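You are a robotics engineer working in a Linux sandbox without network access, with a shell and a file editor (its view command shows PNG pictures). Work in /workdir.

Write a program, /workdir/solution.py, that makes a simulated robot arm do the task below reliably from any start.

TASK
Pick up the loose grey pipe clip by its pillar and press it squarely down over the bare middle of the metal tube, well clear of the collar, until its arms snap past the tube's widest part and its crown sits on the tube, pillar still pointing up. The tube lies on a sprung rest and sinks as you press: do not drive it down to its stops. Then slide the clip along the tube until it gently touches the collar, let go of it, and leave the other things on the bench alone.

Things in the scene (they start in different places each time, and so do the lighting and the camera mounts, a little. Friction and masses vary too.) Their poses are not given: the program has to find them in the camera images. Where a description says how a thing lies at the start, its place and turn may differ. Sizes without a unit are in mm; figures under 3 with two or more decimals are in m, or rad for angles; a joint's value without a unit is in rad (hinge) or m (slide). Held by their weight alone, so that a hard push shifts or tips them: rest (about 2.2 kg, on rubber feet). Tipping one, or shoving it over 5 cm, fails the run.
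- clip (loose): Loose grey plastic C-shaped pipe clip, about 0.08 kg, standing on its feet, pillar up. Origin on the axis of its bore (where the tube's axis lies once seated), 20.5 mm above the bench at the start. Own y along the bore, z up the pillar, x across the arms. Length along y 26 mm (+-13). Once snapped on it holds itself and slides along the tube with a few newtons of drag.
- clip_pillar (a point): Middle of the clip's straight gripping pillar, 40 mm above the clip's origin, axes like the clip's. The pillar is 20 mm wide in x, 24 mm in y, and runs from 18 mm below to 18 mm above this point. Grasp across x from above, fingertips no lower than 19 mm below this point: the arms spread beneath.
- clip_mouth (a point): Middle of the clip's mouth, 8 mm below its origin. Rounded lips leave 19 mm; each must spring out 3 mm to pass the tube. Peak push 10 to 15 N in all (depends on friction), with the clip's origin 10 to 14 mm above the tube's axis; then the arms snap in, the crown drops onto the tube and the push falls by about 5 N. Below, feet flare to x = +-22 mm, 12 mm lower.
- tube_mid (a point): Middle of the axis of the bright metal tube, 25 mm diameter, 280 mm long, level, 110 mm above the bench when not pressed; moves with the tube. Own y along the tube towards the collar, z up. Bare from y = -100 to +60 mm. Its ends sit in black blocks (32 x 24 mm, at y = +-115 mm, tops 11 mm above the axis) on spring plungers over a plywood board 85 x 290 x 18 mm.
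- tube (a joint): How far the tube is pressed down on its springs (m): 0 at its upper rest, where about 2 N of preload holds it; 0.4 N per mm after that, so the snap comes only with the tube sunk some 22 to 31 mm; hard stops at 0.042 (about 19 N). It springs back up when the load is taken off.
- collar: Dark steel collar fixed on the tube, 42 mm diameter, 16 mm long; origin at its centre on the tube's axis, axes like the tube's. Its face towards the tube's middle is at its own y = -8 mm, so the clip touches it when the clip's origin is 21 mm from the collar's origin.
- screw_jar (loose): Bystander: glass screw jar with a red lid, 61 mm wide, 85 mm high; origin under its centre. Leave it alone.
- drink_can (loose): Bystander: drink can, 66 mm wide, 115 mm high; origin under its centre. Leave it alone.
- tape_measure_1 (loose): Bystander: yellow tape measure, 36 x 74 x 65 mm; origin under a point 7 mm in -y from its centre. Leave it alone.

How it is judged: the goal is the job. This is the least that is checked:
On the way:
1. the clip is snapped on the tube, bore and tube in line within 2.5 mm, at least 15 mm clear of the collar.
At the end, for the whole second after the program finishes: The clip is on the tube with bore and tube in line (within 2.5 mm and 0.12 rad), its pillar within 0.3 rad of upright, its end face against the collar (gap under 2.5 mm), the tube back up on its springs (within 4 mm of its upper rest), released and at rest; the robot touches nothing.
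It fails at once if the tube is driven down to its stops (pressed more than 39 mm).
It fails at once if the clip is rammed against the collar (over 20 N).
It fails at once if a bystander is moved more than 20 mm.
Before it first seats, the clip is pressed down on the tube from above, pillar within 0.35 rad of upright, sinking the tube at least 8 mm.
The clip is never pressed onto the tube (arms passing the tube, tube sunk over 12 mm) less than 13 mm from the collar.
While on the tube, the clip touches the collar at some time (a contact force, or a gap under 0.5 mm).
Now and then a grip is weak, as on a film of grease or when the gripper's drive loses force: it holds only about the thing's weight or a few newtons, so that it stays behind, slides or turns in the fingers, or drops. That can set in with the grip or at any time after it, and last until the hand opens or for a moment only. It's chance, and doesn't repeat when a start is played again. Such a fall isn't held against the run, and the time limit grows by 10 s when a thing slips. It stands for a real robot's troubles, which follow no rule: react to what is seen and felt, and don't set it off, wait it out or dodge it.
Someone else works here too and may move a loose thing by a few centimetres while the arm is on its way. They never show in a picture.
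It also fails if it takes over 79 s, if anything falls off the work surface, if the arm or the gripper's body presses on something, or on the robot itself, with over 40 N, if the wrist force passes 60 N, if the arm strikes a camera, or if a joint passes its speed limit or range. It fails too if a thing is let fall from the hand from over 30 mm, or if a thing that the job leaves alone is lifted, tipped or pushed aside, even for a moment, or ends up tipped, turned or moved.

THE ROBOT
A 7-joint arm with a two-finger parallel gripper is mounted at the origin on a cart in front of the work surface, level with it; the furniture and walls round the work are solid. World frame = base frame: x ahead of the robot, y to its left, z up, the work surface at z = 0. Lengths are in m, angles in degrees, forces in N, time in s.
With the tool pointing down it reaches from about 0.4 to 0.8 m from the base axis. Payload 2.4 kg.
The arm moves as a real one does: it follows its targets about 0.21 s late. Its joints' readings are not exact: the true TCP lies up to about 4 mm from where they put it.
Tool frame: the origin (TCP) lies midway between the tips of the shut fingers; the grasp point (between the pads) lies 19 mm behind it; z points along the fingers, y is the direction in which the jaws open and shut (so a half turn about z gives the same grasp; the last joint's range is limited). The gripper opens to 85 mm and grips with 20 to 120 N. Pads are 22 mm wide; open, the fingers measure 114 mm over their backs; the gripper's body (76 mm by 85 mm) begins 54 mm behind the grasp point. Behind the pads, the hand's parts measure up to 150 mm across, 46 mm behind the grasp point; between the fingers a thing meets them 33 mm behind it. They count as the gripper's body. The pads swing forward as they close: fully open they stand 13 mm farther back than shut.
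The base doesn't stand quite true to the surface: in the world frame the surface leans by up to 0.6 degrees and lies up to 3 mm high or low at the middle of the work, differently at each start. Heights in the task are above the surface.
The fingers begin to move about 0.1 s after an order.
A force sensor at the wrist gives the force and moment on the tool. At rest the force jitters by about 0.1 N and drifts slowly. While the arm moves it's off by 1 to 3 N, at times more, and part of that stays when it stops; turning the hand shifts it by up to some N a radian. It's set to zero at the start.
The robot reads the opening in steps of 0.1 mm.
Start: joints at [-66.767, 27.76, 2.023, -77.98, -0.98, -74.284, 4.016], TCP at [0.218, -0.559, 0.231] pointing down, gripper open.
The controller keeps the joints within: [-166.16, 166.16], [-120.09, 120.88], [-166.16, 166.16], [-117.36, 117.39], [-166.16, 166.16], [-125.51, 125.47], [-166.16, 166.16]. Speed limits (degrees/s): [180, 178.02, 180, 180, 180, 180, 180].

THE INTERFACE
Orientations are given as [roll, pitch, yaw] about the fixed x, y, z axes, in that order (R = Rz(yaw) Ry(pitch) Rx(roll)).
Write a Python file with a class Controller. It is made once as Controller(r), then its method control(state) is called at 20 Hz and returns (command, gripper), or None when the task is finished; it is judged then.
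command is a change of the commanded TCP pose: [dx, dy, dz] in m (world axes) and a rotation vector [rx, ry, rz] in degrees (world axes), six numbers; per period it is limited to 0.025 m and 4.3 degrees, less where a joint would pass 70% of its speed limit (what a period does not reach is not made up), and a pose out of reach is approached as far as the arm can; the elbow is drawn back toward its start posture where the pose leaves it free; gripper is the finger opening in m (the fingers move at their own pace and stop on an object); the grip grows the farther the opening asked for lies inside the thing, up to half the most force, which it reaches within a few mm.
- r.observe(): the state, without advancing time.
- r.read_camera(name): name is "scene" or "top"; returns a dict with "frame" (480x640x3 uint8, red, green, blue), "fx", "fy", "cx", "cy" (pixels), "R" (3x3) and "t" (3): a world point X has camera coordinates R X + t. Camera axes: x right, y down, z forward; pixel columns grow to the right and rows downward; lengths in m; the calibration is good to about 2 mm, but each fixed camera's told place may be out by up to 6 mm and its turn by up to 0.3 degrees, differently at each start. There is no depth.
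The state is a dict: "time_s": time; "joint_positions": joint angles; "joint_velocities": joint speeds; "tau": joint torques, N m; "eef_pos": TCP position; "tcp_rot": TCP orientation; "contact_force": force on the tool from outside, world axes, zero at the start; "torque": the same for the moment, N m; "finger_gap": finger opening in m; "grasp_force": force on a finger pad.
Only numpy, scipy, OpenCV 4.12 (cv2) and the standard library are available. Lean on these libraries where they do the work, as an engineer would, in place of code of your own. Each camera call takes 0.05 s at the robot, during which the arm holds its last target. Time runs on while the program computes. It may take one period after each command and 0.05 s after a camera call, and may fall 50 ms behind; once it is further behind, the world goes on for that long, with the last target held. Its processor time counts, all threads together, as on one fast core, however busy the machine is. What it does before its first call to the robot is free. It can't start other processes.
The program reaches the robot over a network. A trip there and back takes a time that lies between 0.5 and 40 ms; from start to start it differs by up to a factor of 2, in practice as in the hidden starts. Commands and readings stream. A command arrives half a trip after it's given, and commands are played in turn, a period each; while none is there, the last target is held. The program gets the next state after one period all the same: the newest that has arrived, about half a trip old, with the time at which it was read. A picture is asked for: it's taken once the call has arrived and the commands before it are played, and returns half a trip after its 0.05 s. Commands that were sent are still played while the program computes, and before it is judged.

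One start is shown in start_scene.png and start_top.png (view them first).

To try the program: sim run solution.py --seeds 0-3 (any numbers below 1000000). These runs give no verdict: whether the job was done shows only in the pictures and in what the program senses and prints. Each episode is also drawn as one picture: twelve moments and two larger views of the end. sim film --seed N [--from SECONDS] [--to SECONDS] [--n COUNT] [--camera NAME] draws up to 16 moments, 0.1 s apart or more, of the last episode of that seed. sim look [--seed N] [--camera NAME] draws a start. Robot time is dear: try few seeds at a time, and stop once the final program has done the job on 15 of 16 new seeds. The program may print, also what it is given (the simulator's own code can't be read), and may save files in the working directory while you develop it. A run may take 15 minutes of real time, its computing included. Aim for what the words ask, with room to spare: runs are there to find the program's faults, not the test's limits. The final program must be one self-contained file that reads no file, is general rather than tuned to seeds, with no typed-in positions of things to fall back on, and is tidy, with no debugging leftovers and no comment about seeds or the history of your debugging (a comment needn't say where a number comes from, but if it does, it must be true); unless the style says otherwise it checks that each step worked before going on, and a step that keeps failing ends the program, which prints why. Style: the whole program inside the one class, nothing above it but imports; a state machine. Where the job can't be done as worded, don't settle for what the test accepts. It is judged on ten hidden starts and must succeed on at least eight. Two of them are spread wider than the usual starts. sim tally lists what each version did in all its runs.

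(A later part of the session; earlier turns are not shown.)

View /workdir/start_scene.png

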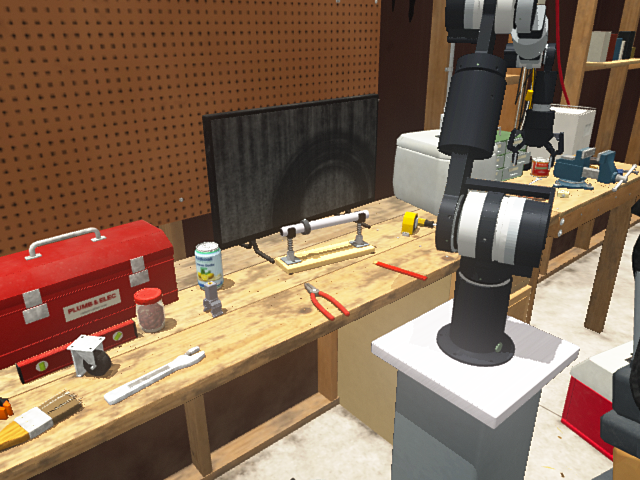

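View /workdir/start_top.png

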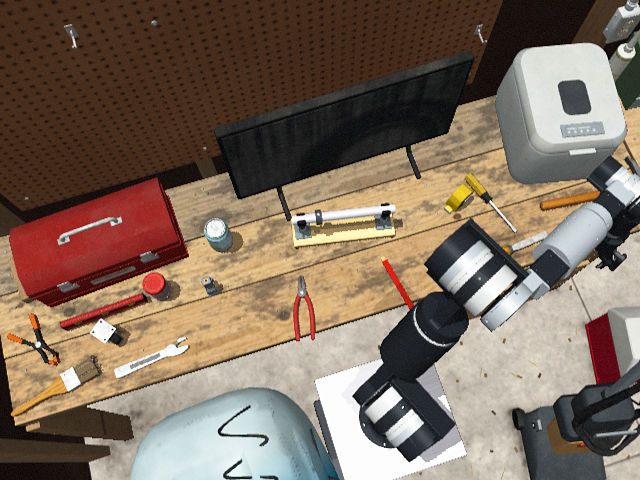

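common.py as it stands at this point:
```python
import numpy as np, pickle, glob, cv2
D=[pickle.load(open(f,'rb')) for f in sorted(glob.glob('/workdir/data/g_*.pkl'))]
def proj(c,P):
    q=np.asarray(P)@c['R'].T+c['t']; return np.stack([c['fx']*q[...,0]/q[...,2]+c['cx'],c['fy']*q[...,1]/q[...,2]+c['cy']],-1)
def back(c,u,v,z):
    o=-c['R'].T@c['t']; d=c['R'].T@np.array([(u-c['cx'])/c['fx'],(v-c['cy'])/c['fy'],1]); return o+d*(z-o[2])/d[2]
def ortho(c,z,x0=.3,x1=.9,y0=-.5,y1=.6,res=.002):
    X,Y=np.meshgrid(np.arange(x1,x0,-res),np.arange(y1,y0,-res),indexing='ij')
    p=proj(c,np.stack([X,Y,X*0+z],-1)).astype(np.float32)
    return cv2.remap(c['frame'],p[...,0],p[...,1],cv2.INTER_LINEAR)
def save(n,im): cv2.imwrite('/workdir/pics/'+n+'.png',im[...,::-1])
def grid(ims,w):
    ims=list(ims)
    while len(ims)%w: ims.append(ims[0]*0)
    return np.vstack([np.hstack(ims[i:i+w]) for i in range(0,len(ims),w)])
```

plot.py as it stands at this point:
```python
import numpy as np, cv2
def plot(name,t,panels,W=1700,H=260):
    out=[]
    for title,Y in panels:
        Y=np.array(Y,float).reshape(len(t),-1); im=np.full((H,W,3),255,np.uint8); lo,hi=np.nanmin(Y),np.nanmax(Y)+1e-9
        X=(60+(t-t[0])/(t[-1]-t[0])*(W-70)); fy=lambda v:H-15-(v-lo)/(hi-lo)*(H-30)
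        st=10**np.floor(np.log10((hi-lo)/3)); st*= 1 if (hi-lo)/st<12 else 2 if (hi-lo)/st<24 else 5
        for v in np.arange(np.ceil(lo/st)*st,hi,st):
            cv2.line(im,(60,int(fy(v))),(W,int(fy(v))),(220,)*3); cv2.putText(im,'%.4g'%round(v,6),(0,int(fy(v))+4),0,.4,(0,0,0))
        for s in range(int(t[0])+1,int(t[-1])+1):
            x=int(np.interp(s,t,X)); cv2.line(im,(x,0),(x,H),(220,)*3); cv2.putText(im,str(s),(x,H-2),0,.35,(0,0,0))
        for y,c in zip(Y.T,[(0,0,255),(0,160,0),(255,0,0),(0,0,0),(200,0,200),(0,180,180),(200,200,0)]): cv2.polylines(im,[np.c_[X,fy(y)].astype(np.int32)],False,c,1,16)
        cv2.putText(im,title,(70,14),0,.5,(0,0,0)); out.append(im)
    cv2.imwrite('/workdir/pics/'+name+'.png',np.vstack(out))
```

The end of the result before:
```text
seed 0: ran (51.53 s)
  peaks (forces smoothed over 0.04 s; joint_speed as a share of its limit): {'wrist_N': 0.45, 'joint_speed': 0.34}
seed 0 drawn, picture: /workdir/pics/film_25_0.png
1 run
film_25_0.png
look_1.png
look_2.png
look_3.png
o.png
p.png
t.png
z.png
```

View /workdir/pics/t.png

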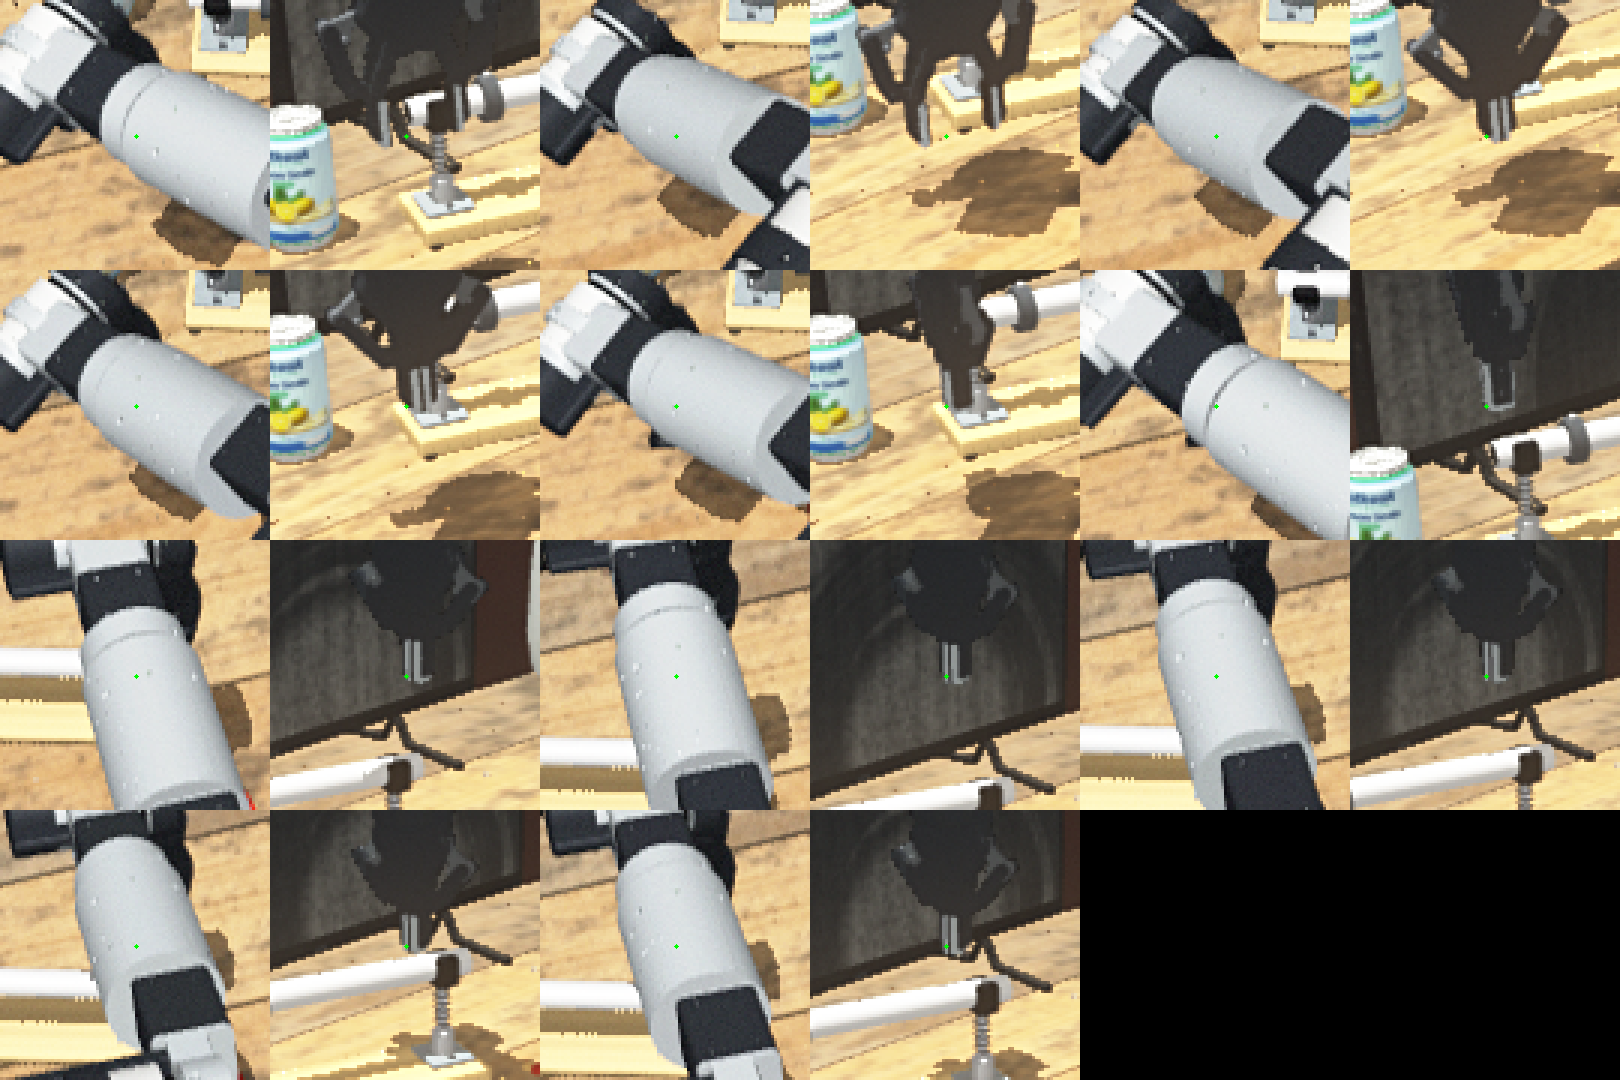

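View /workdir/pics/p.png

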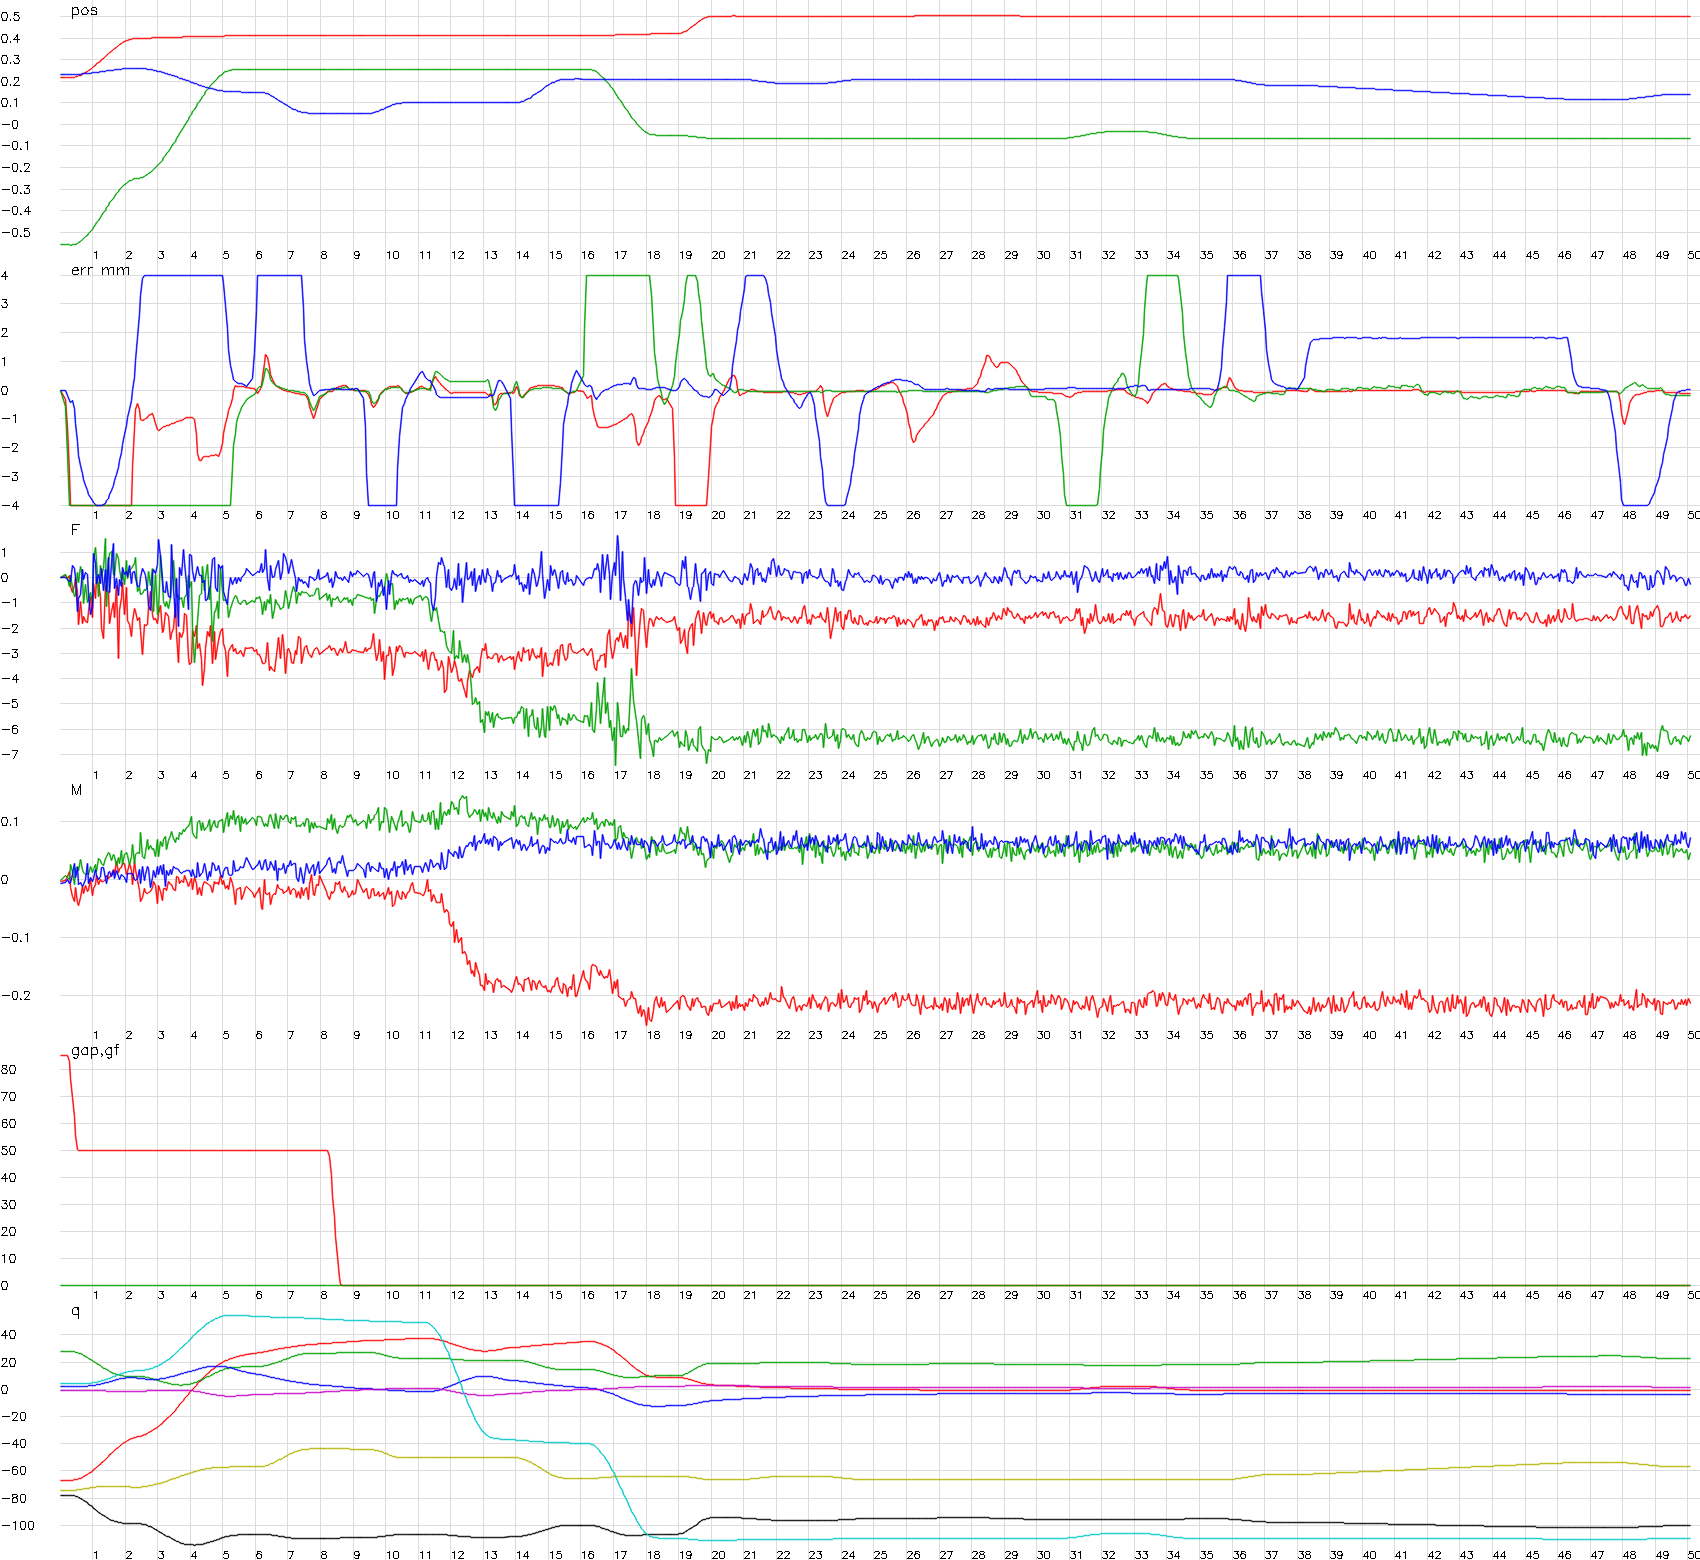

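```bash
cd /workdir; cat > h.py <<'E'
from common import *
L,P=pickle.load(open('data/e1.pkl','rb'))
ims=[]
for d in (P[2],P[3]):
    c=d['scene']; p=d['st']['eef_pos']; yaw=np.radians(d['st']['tcp_rot'][2]); j=np.array([np.sin(yaw),-np.cos(yaw),0])
    Z,S=np.mgrid[.13:-.02:-.00025,-.1:.1:.00025]
    u=(proj(c,p+S[...,None]*j+Z[...,None]*[0,0,1])+[3,0]).astype(np.float32)
    im=cv2.remap(c['frame'],u[...,0],u[...,1],cv2.INTER_CUBIC); im=(255*(im/255.)**.6).astype(np.uint8)
    im[::40]=(0,200,0); im[:,::40]=(0,200,0); im[520]=im[0,0]*0+(255,0,0); im[:,400]=(255,0,0); ims.append(im)
save('t',np.vstack([np.hstack(ims),np.pad(np.hstack([P[9]['scene']['frame'],P[9]['top']['frame']]),((0,0),(0,320),(0,0)))]))
def tri(d,a,b):
    A=0;B=0
    for c,u in((d['top'],a),(d['scene'],b)):
        o=-c['R'].T@c['t']; r=back(c,*u,0)-o; r/=np.linalg.norm(r); M=np.eye(3)-np.outer(r,r); A=A+M;B=B+M@o
    return np.linalg.solve(A,B)
print(tri(D[1],(240,197),(217,247)),tri(D[1],(216,131),(203,117)),tri(D[1],(473,57),(379,96)))
E
python3 h.py
```

View /workdir/pics/t.png

```text
[0.68218106 0.20267017 0.06939455] [0.68849554 0.20311009 0.4265355 ] [ 0.70648491 -0.44345238  0.41062311]
```

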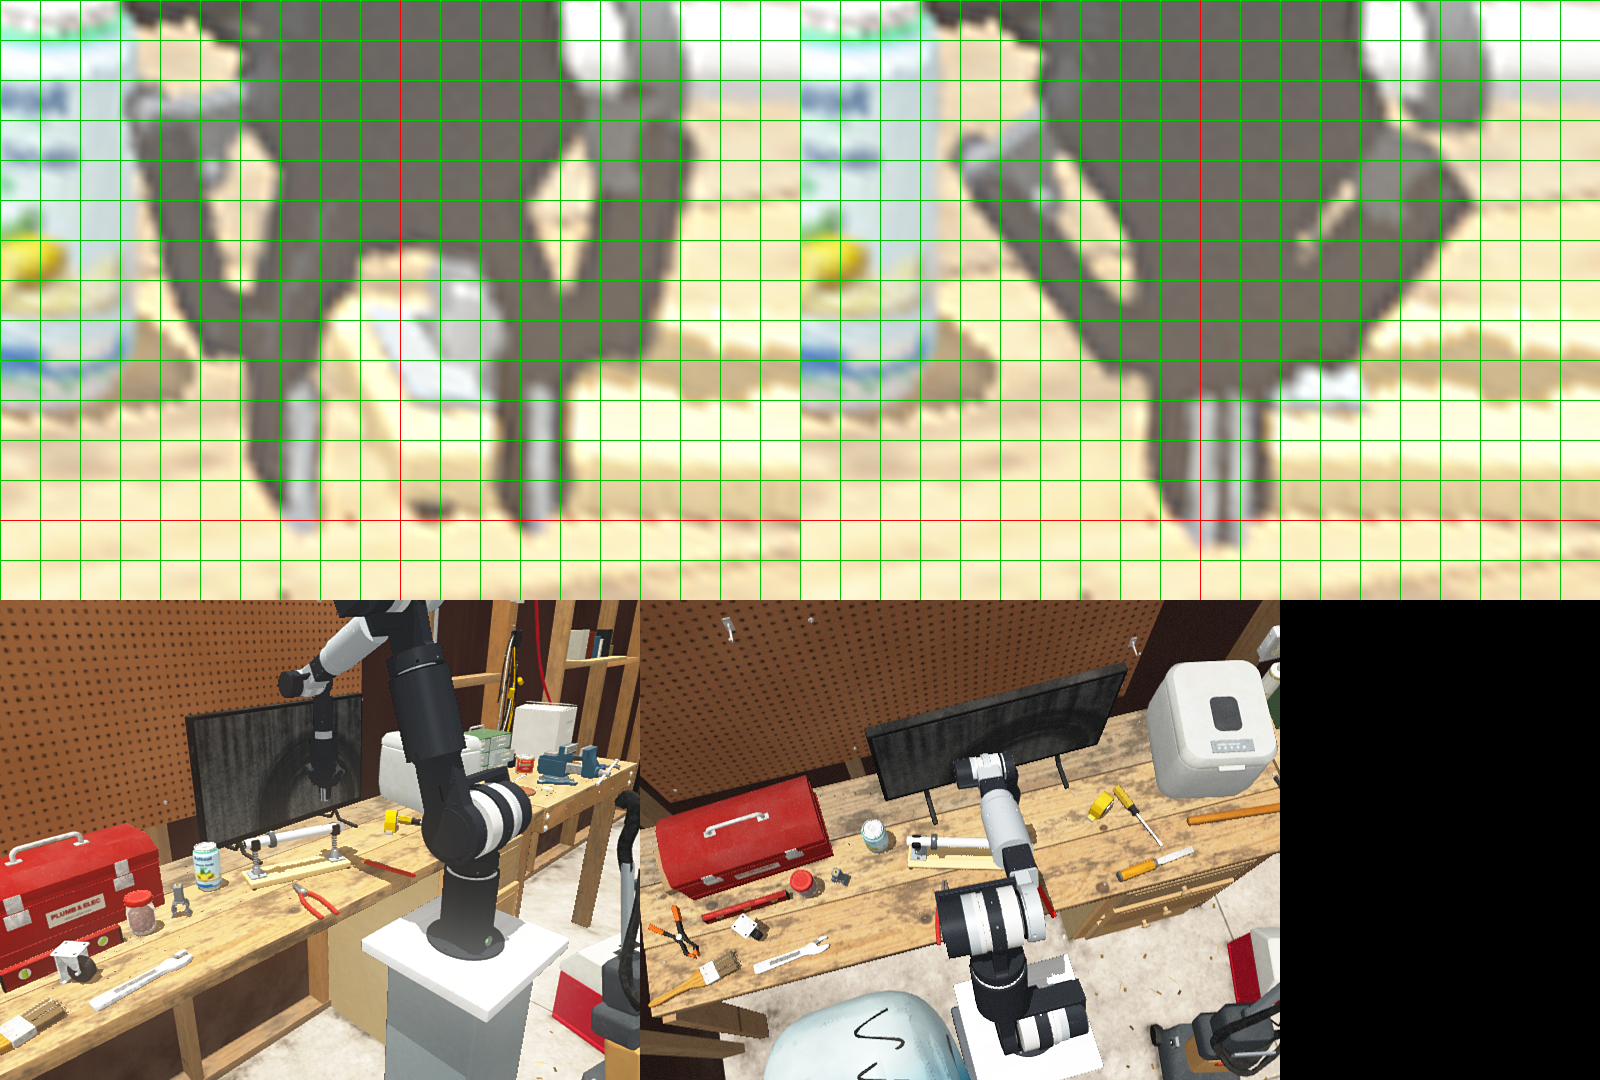

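```bash
cd /workdir; cat > solution.py <<'E'
"""Snap the pipe clip onto the sprung tube and slide it up to the collar."""
from types import SimpleNamespace

import cv2
import numpy as np
from scipy.optimize import least_squares
from scipy.spatial.transform import Rotation


class Controller:
    """State machine. Each state is a generator that yields one hand target per period
    and returns the next state.

    The cameras place things to within about a centimetre; centring on the tube, the snap
    and the touch on the collar are done by feel. A hand pose is [x, y, z, yaw, tilt], the
    tilt being about the jaw axis, with 0 pointing straight down.
    """

    DT = 0.05
    MAX_TRIES = 4
    UP = np.array([0.0, 0.0, 1.0])

    # Things (m).
    CLIP_HEIGHT = 0.0205          # origin of the standing clip above the bench
    TUBE_HEIGHT = 0.110
    COLLAR_Y = 0.070              # collar centre along the tube
    TOUCH_Y = COLLAR_Y - 0.021    # clip origin along the tube when it meets the collar
    REACH = (0.38, 0.78)

    # Hand (m).
    GRIP_HEIGHT = 0.033           # TCP above the clip's origin
    OPEN = 0.050
    TRAVEL_Z = 0.205              # the carried clip clears the can and the collar
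    PARK = (0.32, -0.38, 0.23)    # out of both cameras' view of the work

    # Forces (N).
    CENTRE_FORCE = 4.0
    PRESS_LIMIT = 16.0            # 35 mm of sink
    SIDE_LIMIT = 6.0

    def __init__(self, r):
        self.robot = r
        self.clip_parts = self.clip_model()
        self.state = self.target = None
        self.opening = self.OPEN
        self.zero = np.zeros(3)
        self.tube = self.clip = None
        self.obstacles = []
        self.tries = {}
        self.machine = self.run()

    def control(self, state):
        self.state = state
        if self.target is None:
            self.target = self.measured_pose()
        target = next(self.machine, None)
        if target is None:
            return None
        turn = self.hand_rotation(target) * self.hand_rotation(self.target).inv()
        command = np.r_[target[:3] - self.target[:3], turn.as_rotvec(degrees=True)]
        self.target = target.copy()
        return command, self.opening

    def run(self):
        step = self.survey
        while step is not None:
            self.report(step.__name__)
            step = yield from step()

    def report(self, text):
        print(f"{self.state['time_s']:5.1f} s  {text}")

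    def retry(self, reason, step):
        """Go on to `step`, unless the same thing has gone wrong too often."""
        self.tries[reason] = self.tries.get(reason, 0) + 1
        if self.tries[reason] >= self.MAX_TRIES:
            self.report(f"giving up: {reason}")
            return None
        self.report(reason)
        return step

    # ------------------------------------------------------------------ states

    def survey(self):
        """With the arm out of the way, find everything and decide what is left to do."""
        yield from self.hold(0.05)
        views = [self.look("top"), self.look("scene")]
        if self.tube is None:
            self.tube = self.find_tube(views)
            self.empty_views = views
            if self.tube is None:
                return self.retry("tube not found", self.survey)
        else:
            return None
        self.clip = self.find_clip(views)
        if self.clip is None:
            return self.retry("clip not found", self.survey)
        return self.approach

    def withdraw(self):
        """Let go, rise and park."""
        yield from self.set_opening(self.OPEN)
        yield from self.move(self.raised(self.TRAVEL_Z), settle=0)
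        yield from self.travel(np.r_[self.PARK, self.target[3] + self.azimuth(self.PARK) - self.azimuth(self.target), 0])
        return self.survey

    def approach(self):
        clip = self.clip
        yaw = self.nearest_yaw(clip.yaw + 90, clip.p)
        self.grasp_pose = np.r_[clip.p + self.GRIP_HEIGHT * self.UP, yaw, 0]
        yield from self.travel(np.r_[clip.p[:2], self.TRAVEL_Z, yaw, 0], settle=0)
        yield from self.move(self.raised(0.11))
        self.look("scene")
        return self.grasp

    def grasp(self):
        yield from self.tare()
        yield from self.move(self.grasp_pose, speed=0.08)
        yield from self.set_opening(0)
        return self.carry

    def carry(self):
        yield from self.move(self.raised(self.TRAVEL_Z), settle=0)
        above = self.tube.p + (self.GRIP_HEIGHT + 0.045) * self.UP
        yaw = self.nearest_yaw(self.tube.yaw + 90, above)
        yield from self.travel(np.r_[above[:2], self.TRAVEL_Z, yaw, 0], settle=0)
        yield from self.move(np.r_[above, yaw, 0])
        self.look("scene")
        return self.centre

    def centre(self):
        """Lower the clip's flared feet onto the tube and let them steer it to the middle."""
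        yield from self.tare()
        while self.force()[2] < 1.5:
            yield self.nudged(z=-0.015)
        history = []
        for _ in range(160):
            f = self.force()
            history.append(f)
            mean = np.mean(history[-10:], axis=0)
            if len(history) >= 10 and abs(mean[0]) < 0.3 and abs(mean[2] - self.CENTRE_FORCE) < 0.7:
                return self.press
            yield self.nudged(x=np.clip(0.0015 * f[0], -0.005, 0.005),
                              z=np.clip(0.004 * (f[2] - self.CENTRE_FORCE), -0.01, 0.01))

    def press(self):
        peak = 0
        self.look("scene")
        while True:
            f = self.force()
            peak = max(peak, f[2])
            if peak > 7 and f[2] < peak - 2.5:
                break
            if f[2] > self.PRESS_LIMIT:
                return None
            yield self.nudged(x=0.0005 * f[0], z=-0.010 if f[2] < 9 else -0.006)
        yield from self.hold(0.5)
        self.look("scene")
        return self.unload

    def unload(self):
        while self.force()[2] > 3.5:
            f = self.force()
            yield self.nudged(x=0.0003 * f[0], z=min(0.015, 0.005 * (f[2] - 2.5)))
        yield from self.hold(0.5)
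        self.look("scene")
        return self.slide

    def slide(self):
        for k in range(400):
            f = self.force()
            if f[1] < -7:
                break
            yield self.nudged(x=0.0003 * f[0], y=0.015 if k < 45 else 0.002, z=0.002 * (f[2] - 3))
        yield from self.hold(1)
        self.look("scene")
        return self.withdraw

    # ------------------------------------------------------------ arm and hand

    @staticmethod
    def hand_rotation(pose):
        return Rotation.from_euler("xyz", [180, pose[4], pose[3]], degrees=True)

    @staticmethod
    def azimuth(point):
        return np.degrees(np.arctan2(point[1], point[0]))

    def measured_pose(self):
        _, tilt, yaw = self.state["tcp_rot"]
        if self.target is not None:
            yaw = self.target[3] + (yaw - self.target[3] + 180) % 360 - 180
        return np.r_[self.state["eef_pos"], yaw, tilt]

    def nearest_yaw(self, yaw, point):
        """Of the yaws a half turn apart, the one that turns the wrist least within its range."""
        options = self.azimuth(point) + (yaw - self.azimuth(point)) % 180 - np.array([0, 180])
        options = options[np.abs(options - self.azimuth(point)) < 135]
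        return options[np.argmin(np.abs(options - self.target[3]))]

    def raised(self, z):
        return np.r_[self.target[:2], z, self.target[3:]]

    def nudged(self, x=0.0, y=0.0, z=0.0):
        """The next target for a velocity (m/s) in the tube's axes."""
        return self.target + np.r_[self.tube.R @ [x, y, z] * self.DT, 0, 0]

    def hold(self, seconds):
        for _ in range(round(seconds / self.DT)):
            yield self.target

    def ease(self, length, turn, speed):
        """Fractions of a smooth move whose peak speeds stay within `speed` and 70 deg/s."""
        seconds = max(1.5 * length / speed, 1.5 * turn / 70, np.sqrt(6 * length / 1.0), self.DT)
        u = np.linspace(0, 1, int(np.ceil(seconds / self.DT)) + 1)[1:]
        return u * u * (3 - 2 * u)

    def move(self, goal, speed=0.25, settle=0.35):
        start = self.target
        delta = goal - start
        for u in self.ease(np.linalg.norm(delta[:3]), np.linalg.norm(delta[3:]), speed):
            yield start + u * delta
        yield from self.hold(settle)

    def travel(self, goal, settle=0.35):
        """Move along an arc round the base, which keeps the elbow off its limit."""
        start, end = (np.r_[np.hypot(*p[:2]), np.arctan2(p[1], p[0]), p[2:]] for p in (self.target, goal))
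        delta = end - start
        length = np.linalg.norm([delta[0], delta[1] * max(start[0], end[0]), delta[2]])
        for u in self.ease(length, np.linalg.norm(delta[3:]), 0.45):
            radius, angle, *rest = start + u * delta
            radius -= 0.4 * max(radius - 0.5, 0) * np.sin(np.pi * u) * min(1, 2 * abs(delta[1]))
            yield np.r_[radius * np.cos(angle), radius * np.sin(angle), rest]
        yield from self.hold(settle)

    def set_opening(self, opening):
        """Run the fingers slowly, so that they push the clip straight without flicking it."""
        gap = self.state["finger_gap"]
        for self.opening in np.linspace(gap, opening, int(abs(opening - gap) / 0.003) + 2)[1:]:
            yield self.target
        yield from self.hold(0.25)

    def tare(self):
        samples = []
        for _ in range(6):
            yield self.target
            samples.append(self.state["contact_force"])
        self.zero = np.mean(samples, axis=0)

    def force(self):
        """Force on the hand since the last tare, in the tube's axes."""
        return self.tube.R.T @ (self.state["contact_force"] - self.zero)

    # ------------------------------------------------------------------ models
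    # A model is a list of (corner points of a convex part, shade), painted in order.

    @staticmethod
    def prism(outline, y0, y1):
        """An (x, z) outline drawn out along y; mm in, m out."""
        return np.array([[x, y, z] for x, z in outline for y in (y0, y1)]) / 1000

    @staticmethod
    def circle(radius):
        angles = np.arange(16) * np.pi / 8
        return radius * np.c_[np.cos(angles), np.sin(angles)]

    def post(self, outline, z0, z1):
        """An (x, y) outline drawn out along z; mm in, m out."""
        return self.prism(outline, z0, z1)[:, [0, 2, 1]]

    def clip_model(self):
        outer = np.array([[0, 18], [15.8, 13.1], [19, 3], [17.6, -4], [12.5, -8.8], [21.7, -18.2]])
        inner = np.array([[0, 14], [11.6, 12.7], [16, 3], [14.1, -3], [10.3, -8.3], [19.9, -20.2]])
        parts = [(self.prism(np.r_[outer[k:k + 2], inner[k:k + 2]] * [side, 1], -13, 13), 1)
                 for side in (1, -1) for k in range(5)]
        pillar = [(sx * x, sy * y) for x, y in ((9.5, 9.5), (7.5, 11.5)) for sx in (1, -1) for sy in (1, -1)]
        return parts + [(self.post(pillar, 14, 58), 1), (self.post(self.circle(5.5), 58, 58), 0)]

    def tube_model(self, view, R, p):
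        """The tube's bright parts as seen from one camera."""
        eye = R.T @ (view.eye - p)
        tube, collar, side = self.circle(12.5), 1000 * self.COLLAR_Y, np.sign(eye[0])
        near = (collar + 8, 140) if eye[1] > self.COLLAR_Y else (-140, collar - 8)
        end = 140 * np.sign(eye[1])
        cheek = [(side * x, z) for x in (10, 16) for z in (-14, 11)]
        return [(self.prism(tube, -140, 140), 1),
                (self.prism(self.circle(21), collar - 8, collar + 8), 0),
                (self.prism(tube, *near), 1),
                (self.prism(self.circle(11), end, end), 0),
                (self.prism(cheek, -125, -105), 0),
                (self.prism(cheek, 105, 125), 0)]

    # ------------------------------------------------------------------ vision

    @staticmethod
    def ramp(values, low, high):
        return np.clip((values - low) / (high - low), 0, 1)

    @staticmethod
    def turned(yaw):
        return Rotation.from_euler("z", yaw, degrees=True).as_matrix()

    @staticmethod
    def project(view, points):
        q = points @ view.R.T + view.t
        return q[..., :2] / q[..., 2:] * [view.fx, view.fy] + [view.cx, view.cy]

    @staticmethod
    def on_level(view, pixels, z):
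        """Where the rays through the pixels reach the height z."""
        xy = (np.asarray(pixels, float) - [view.cx, view.cy]) / [view.fx, view.fy]
        rays = np.concatenate([xy, np.ones_like(xy[..., :1])], axis=-1) @ view.R
        return view.eye + rays * (z - view.eye[2]) / rays[..., 2:]

    def look(self, name):
        return self.prepare(self.robot.read_camera(name))

    def prepare(self, picture):
        """Add colour maps to a picture. Blue over red, relative to the bench's wood, tells
        grey things from wood in light and shadow alike."""
        view = SimpleNamespace(**picture)
        view.eye = -view.R.T @ view.t
        colour = view.frame.astype(np.float32) + 4
        ratio = colour[..., 2] / colour[..., 0]
        x, y = np.mgrid[0.35:0.6:20j, -0.2:0.45:40j]
        u, v = self.project(view, np.stack([x, y, 0 * x], axis=-1)).astype(int).T
        view.ratio = ratio / np.median(ratio[v.clip(0, 479), u.clip(0, 639)])
        view.grey = self.ramp(view.ratio, 1.14, 1.30) * self.ramp(view.ratio, 2.3, 2.1)
        view.white = self.ramp(view.ratio, 1.25, 1.40) * self.ramp(colour[..., 2], 100, 160)
        return view

    def window(self, view, image, point, size):
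        """A smoothed patch of the image round a world point, and the patch's corner."""
        corner = np.round(self.project(view, point) - np.array(size) / 2)
        patch = cv2.getRectSubPix(image.astype(np.float32), size, tuple(corner + (np.array(size) - 1) / 2))
        return cv2.GaussianBlur(patch, (0, 0), 0.8), corner

    def render(self, view, parts, R, p, corner, shape):
        fine = 4
        image = np.zeros((shape[0] * fine, shape[1] * fine), np.uint8)
        for points, shade in parts:
            pixels = (self.project(view, points @ R.T + p) - corner + 0.5) * fine - 0.5
            hull = cv2.convexHull(np.round(16 * pixels).astype(np.int32))
            cv2.fillConvexPoly(image, hull, 255 * shade, cv2.LINE_8, 4)
        image = cv2.resize(image, shape[::-1], interpolation=cv2.INTER_AREA)
        return cv2.GaussianBlur(image.astype(np.float32) / 255, (0, 0), 0.8)

    def match(self, view, window, parts, R, p, slack):
        """Best correlation of the model with the window, and the pixel shift that gives it."""
        patch, corner = window
        model = self.render(view, parts, R, p, corner + slack, tuple(np.array(patch.shape) - 2 * slack))
        _, score, _, place = cv2.minMaxLoc(cv2.matchTemplate(patch, model, cv2.TM_CCOEFF_NORMED))
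        return score, np.array(place, float) - slack

    def refine(self, views, windows, models, R, p, shifts, degrees_per_pixel):
        """Fit one turn about the vertical and a pixel shift per camera. Returns the rotation
        and the origin's pixel in each picture."""
        def residual(x):
            turn = self.turned(x[0] * degrees_per_pixel) @ R
            return np.concatenate([
                (self.render(view, parts, turn, p, corner - shift, patch.shape) - patch).ravel()
                for view, (patch, corner), parts, shift in zip(views, windows, models, x[1:].reshape(-1, 2))])

        def jacobian(x):
            return np.stack([(residual(x + h) - residual(x - h)) / 0.6 for h in 0.3 * np.eye(len(x))], axis=1)

        x = least_squares(residual, np.r_[0, np.ravel(shifts)], jacobian, max_nfev=7).x
        pixels = [self.project(view, p) + shift for view, shift in zip(views, x[1:].reshape(-1, 2))]
        return self.turned(x[0] * degrees_per_pixel) @ R, pixels

    def triangulate(self, views, pixels, z):
        """The point that best fits the cameras' rays and its known height, each weighted by
        its expected error."""
        def residual(p):
            errors = [(p[2] - z) / 0.0025]
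            for view, pixel in zip(views, pixels):
                distance = np.linalg.norm(p - view.eye)
                sigma = np.hypot(0.003, 0.002 * distance)
                errors.extend((self.project(view, p) - pixel) * distance / view.fx / sigma)
            return errors
        return least_squares(residual, self.on_level(views[0], pixels[0], z)).x

    def blobs(self, view, mask, z, smallest, largest):
        """For each blob of the right pixel count within reach, its points at the height z."""
        count, labels, stats, centres = cv2.connectedComponentsWithStats(mask.astype(np.uint8))
        for k in range(1, count):
            if smallest < stats[k, cv2.CC_STAT_AREA] < largest:
                centre = self.on_level(view, centres[k], z)
                if centre[0] > 0.25 and self.REACH[0] < np.hypot(*centre[:2]) < self.REACH[1]:
                    yield self.on_level(view, np.argwhere(labels == k)[:, ::-1], z)

    def find_tube(self, views):
        top, found = views[0], []
        mask = cv2.morphologyEx((top.white > 0.5).astype(np.uint8), cv2.MORPH_OPEN, np.ones((4, 4)))
        for points in self.blobs(top, mask, self.TUBE_HEIGHT, 150, 1800):
            *direction, x, y = cv2.fitLine(points[:, :2].astype(np.float32), cv2.DIST_L1, 0, 1e-4, 1e-3).ravel()
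            p = np.array([x, y, self.TUBE_HEIGHT])
            windows = [self.window(view, view.white, p, (190, 170)) for view in views]
            for yaw in self.azimuth(direction) + np.array([-90, 90]):
                R = self.turned(yaw)
                shift = self.match(top, windows[0], self.tube_model(top, R, p), R, p, 28)[1]
                found.append(self.fit_tube(views, R, self.on_level(top, self.project(top, p) + shift, p[2])))
        best = max(found, key=lambda tube: tube.score, default=None)
        return best if best is not None and best.score > 0.6 else None

    def fit_tube(self, views, R, p):
        windows = [self.window(view, view.white, p, (150, 130)) for view in views]
        models = [self.tube_model(view, R, p) for view in views]
        scores, shifts = zip(*(self.match(*args, R, p, 10) for args in zip(views, windows, models)))
        if np.mean(scores) < 0.45:
            return SimpleNamespace(score=0)
        R, pixels = self.refine(views, windows, models, R, p, shifts, 1.2)
        scores = []
        for view, pixel in zip(views, pixels):
            # Judge the fit along the axis, where the dark collar tells the two ends apart.
            along = np.arange(-0.1, 0.1, 0.002)
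            line = self.project(view, p + np.outer(along, R[:, 1])) + pixel - self.project(view, p)
            u, v = np.round(line).astype(int).T
            blue = view.frame[v.clip(0, 479), u.clip(0, 639), 2].astype(float)
            collar = np.sort(blue[np.abs(along - self.COLLAR_Y + 0.008) < 0.026])[:4].mean()
            contrast = 1 - collar / np.median(blue)
            scores.append(np.mean(view.white[v.clip(0, 479), u.clip(0, 639)]) * min(1, 2 * contrast))
        return SimpleNamespace(p=self.triangulate(views, pixels, self.TUBE_HEIGHT), R=R, pixels=pixels,
                               yaw=self.azimuth(R[:, 0]), score=np.mean(scores))

    def find_clip(self, views):
        top, found = views[0], []
        for points in self.blobs(top, top.grey > 0.5, 0.035, 70, 400):
            centre = points.mean(axis=0)
            p = np.r_[centre[:2], self.CLIP_HEIGHT]
            windows = [self.window(view, view.grey, centre, (52, 62)) for view in views]
            for yaw in range(0, 180, 15):
                R = self.turned(yaw)
                scores, shifts = zip(*(self.match(view, window, self.clip_parts, R, p, 8)
                                       for view, window in zip(views, windows)))
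                found.append((np.mean(scores), windows, R, p, shifts))
        score, windows, R, p, shifts = max(found, key=lambda entry: entry[0])
        R, pixels = self.refine(views, windows, [self.clip_parts] * 2, R, p, shifts, 6)
        return SimpleNamespace(p=self.triangulate(views, pixels, p[2]), R=R, pixels=pixels,
                               yaw=self.azimuth(R[:, 0]), score=score)
E
cat > devtail.py <<'E'

import pickle, time as _time
_Base=Controller
class Controller(_Base):
    def __init__(s,r):
        super().__init__(r); s.log=[]; s.pics=[]; s.tag=''; s.notes=[]
    def report(s,text):
        s.tag=text; s.notes.append((s.state['time_s'],text)); super().report(text)
    def look(s,name):
        p=s.robot.read_camera(name); s.pics.append((s.state['time_s'],name,s.tag,p,s.target.copy())); return s.prepare(p)
    def dump(s):
        key='%.4f'%abs(s.pics[0][3]['t'][0]); print('key',key)
        pickle.dump(dict(log=s.log,pics=s.pics,tube=s.tube,clip=s.clip,notes=s.notes),open('/workdir/data/r_%s.pkl'%key,'wb'))
    def control(s,st):
        try: out=super().control(st)
        except Exception:
            s.dump(); raise
        s.log.append(dict(st,cmd=s.target.copy(),tag=s.tag,f=s.force() if s.tube is not None else np.zeros(3)))
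        if out is None or (st['time_s']>76 and len(s.log)%40==0): s.dump()
        return out
E
cat > tv.py <<'E'
from common import *; import time
from solution import Controller
C=Controller(None)
for i,d in enumerate(D):
    v=[C.prepare(d[n]) for n in('top','scene')]; t=time.time(); T=C.find_tube(v); t1=time.time(); c=C.find_clip(v)
    print(i,T and (T.p.round(3),round(T.yaw,1),round(T.score,2)),round(t1-t,2),c.p.round(3),round(c.yaw),round(c.score,2),round(time.time()-t1,2))
E
python3 tv.py | sed 's/np.float[0-9]*//g'
```

```text
0 (array([ 0.502, -0.063,  0.11 ]), (15.4), (0.89)) 0.32 [0.411 0.255 0.021] 81 0.97 0.08
1 (array([0.495, 0.044, 0.11 ]), (-17.0), (0.93)) 0.26 [0.513 0.384 0.021] 58 0.97 0.08
2 (array([ 0.512, -0.132,  0.108]), (-14.2), (0.92)) 0.24 [0.46  0.344 0.019] 149 0.91 0.09
3 (array([ 0.497, -0.077,  0.11 ]), (2.9), (0.9)) 0.26 [0.375 0.355 0.02 ] 55 0.97 0.1
4 (array([0.52 , 0.083, 0.111]), (-7.6), (0.93)) 0.26 [0.4   0.316 0.021] 36 0.95 0.07
5 (array([ 0.537, -0.081,  0.111]), (-10.8), (0.93)) 0.33 [0.453 0.341 0.021] 13 0.94 0.1
6 (array([ 0.509, -0.029,  0.111]), (-4.4), (0.92)) 0.27 [0.486 0.334 0.022] 169 0.88 0.07
7 (array([0.523, 0.022, 0.11 ]), (-9.4), (0.92)) 0.28 [0.44  0.351 0.02 ] 24 0.91 0.09
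8 (array([ 0.509, -0.174,  0.109]), (9.6), (0.89)) 0.23 [0.518 0.306 0.02 ] 109 0.83 0.09
9 (array([0.525, 0.085, 0.111]), (9.7), (0.91)) 0.3 [0.417 0.338 0.021] 36 0.95 0.08
10 (array([ 0.554, -0.105,  0.109]), (-12.6), (0.88)) 0.31 [0.367 0.398 0.022] 117 0.96 0.07
11 (array([ 0.485, -0.069,  0.11 ]), (-16.0), (0.92)) 0.26 [0.533 0.286 0.02 ] 163 0.96 0.09
12 (array([0.527, 0.083, 0.111]), (-11.2), (0.93)) 0.26 [0.441 0.306 0.021] 151 0.93 0.09
13 (array([0.528, 0.071, 0.111]), (-8.4), (0.93)) 0.27 [0.439 0.412 0.021] 148 0.99 0.09
14 (array([ 0.495, -0.1  ,  0.11 ]), (12.6), (0.9)) 0.31 [0.568 0.288 0.021] 172 0.98 0.08
15 (array([0.511, 0.124, 0.11 ]), (-15.9), (0.94)) 0.34 [0.449 0.3   0.021] 167 0.89 0.08
16 (array([ 0.547, -0.092,  0.111]), (-4.8), (0.9)) 0.38 [0.432 0.322 0.022] 8 0.92 0.08
17 (array([ 0.49 , -0.155,  0.109]), (-5.1), (0.9)) 0.29 [0.496 0.21  0.019] 154 0.96 0.11
18 (array([ 0.575, -0.118,  0.111]), (-14.5), (0.93)) 0.32 [0.476 0.33  0.021] 4 0.86 0.1
19 (array([ 0.514, -0.062,  0.11 ]), (-15.3), (0.93)) 0.3 [0.538 0.238 0.02 ] 21 0.81 0.07
20 (array([ 0.537, -0.019,  0.112]), (-14.1), (0.94)) 0.34 [0.398 0.285 0.022] 138 0.98 0.08
21 (array([ 0.517, -0.136,  0.111]), (0.7), (0.91)) 0.14 [0.443 0.288 0.021] 34 0.97 0.09
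22 (array([ 0.56 , -0.102,  0.108]), (5.3), (0.93)) 0.24 [0.348 0.328 0.018] -4 0.98 0.09
23 (array([ 0.607, -0.079,  0.11 ]), (-13.6), (0.92)) 0.43 [0.506 0.376 0.02 ] 70 0.88 0.1
```

```bash
cd /workdir; cat > go.sh <<'E'
#!/bin/bash
cd /workdir; cat solution.py devtail.py $2 > dev.py; sim run dev.py --seeds $1
E
chmod +x go.sh; ./go.sh 0-1; cat > p2.py <<'E'
from common import *; from plot import plot; import sys
r=pickle.load(open('data/r_%s.pkl'%sys.argv[1],'rb')); L=r['log']
t0=float(sys.argv[2]) if len(sys.argv)>2 else 0; t1=float(sys.argv[3]) if len(sys.argv)>3 else 999
L=[l for l in L if t0<=l['time_s']<=t1]; g=lambda k:np.array([l[k] for l in L])
T=r['tube']; q=(g('eef_pos')-T.p)@T.R*1e3; c=(g('cmd')[:,:3]-T.p)@T.R*1e3
plot('p',g('time_s'),[('x',np.c_[q[:,0],c[:,0]].clip(-12,12)),('y z',np.c_[q[:,1:],c[:,1:]].clip(-10,80)),('F',g('f')),('M',(g('torque')-g('torque')[0])@T.R),('gap,gf',np.c_[g('finger_gap')*1e3,g('grasp_force')])],H=280)
ims=[]
for t,n,tag,c,p in r['pics']:
    P=p[:3] if p[1]>-.3 else T.p
    a,b=proj(c,P-[0,0,.03]).round().astype(int); im=cv2.resize(cv2.getRectSubPix(c['frame'],(101,81),(int(a),int(b))),None,fx=4,fy=4,interpolation=cv2.INTER_NEAREST); cv2.putText(im,'%.1f %s'%(t,tag),(4,14),0,.5,(0,255,0)); ims.append(im)
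save('t',grid(ims,4))
E
```

```text
seed 0: ran (37.06 s, 0.35 s of it while the program computed)
  peaks (forces smoothed over 0.04 s; joint_speed as a share of its limit): {'wrist_N': 10.82, 'joint_speed': 0.2}
  printed:
      0.0 s  survey
      0.0 s  approach
      5.6 s  grasp
      8.6 s  carry
     11.9 s  centre
     14.9 s  press
     18.8 s  unload
     20.2 s  slide
     31.8 s  withdraw
     35.5 s  survey
    key 0.1603
seed 1: ran (37.6 s, 0.38 s of it while the program computed)
  peaks (forces smoothed over 0.04 s; joint_speed as a share of its limit): {'wrist_N': 12.91, 'joint_speed': 0.19}
  printed:
      0.0 s  survey
      0.0 s  approach
      5.3 s  grasp
      8.2 s  carry
     11.3 s  centre
     16.7 s  press
     21.6 s  unload
     23.4 s  slide
     32.6 s  withdraw
     36.1 s  survey
    key 0.1630
seed 0 drawn, picture: /workdir/pics/film_27_0.png
seed 1 drawn, picture: /workdir/pics/film_27_1.png
2 run
```

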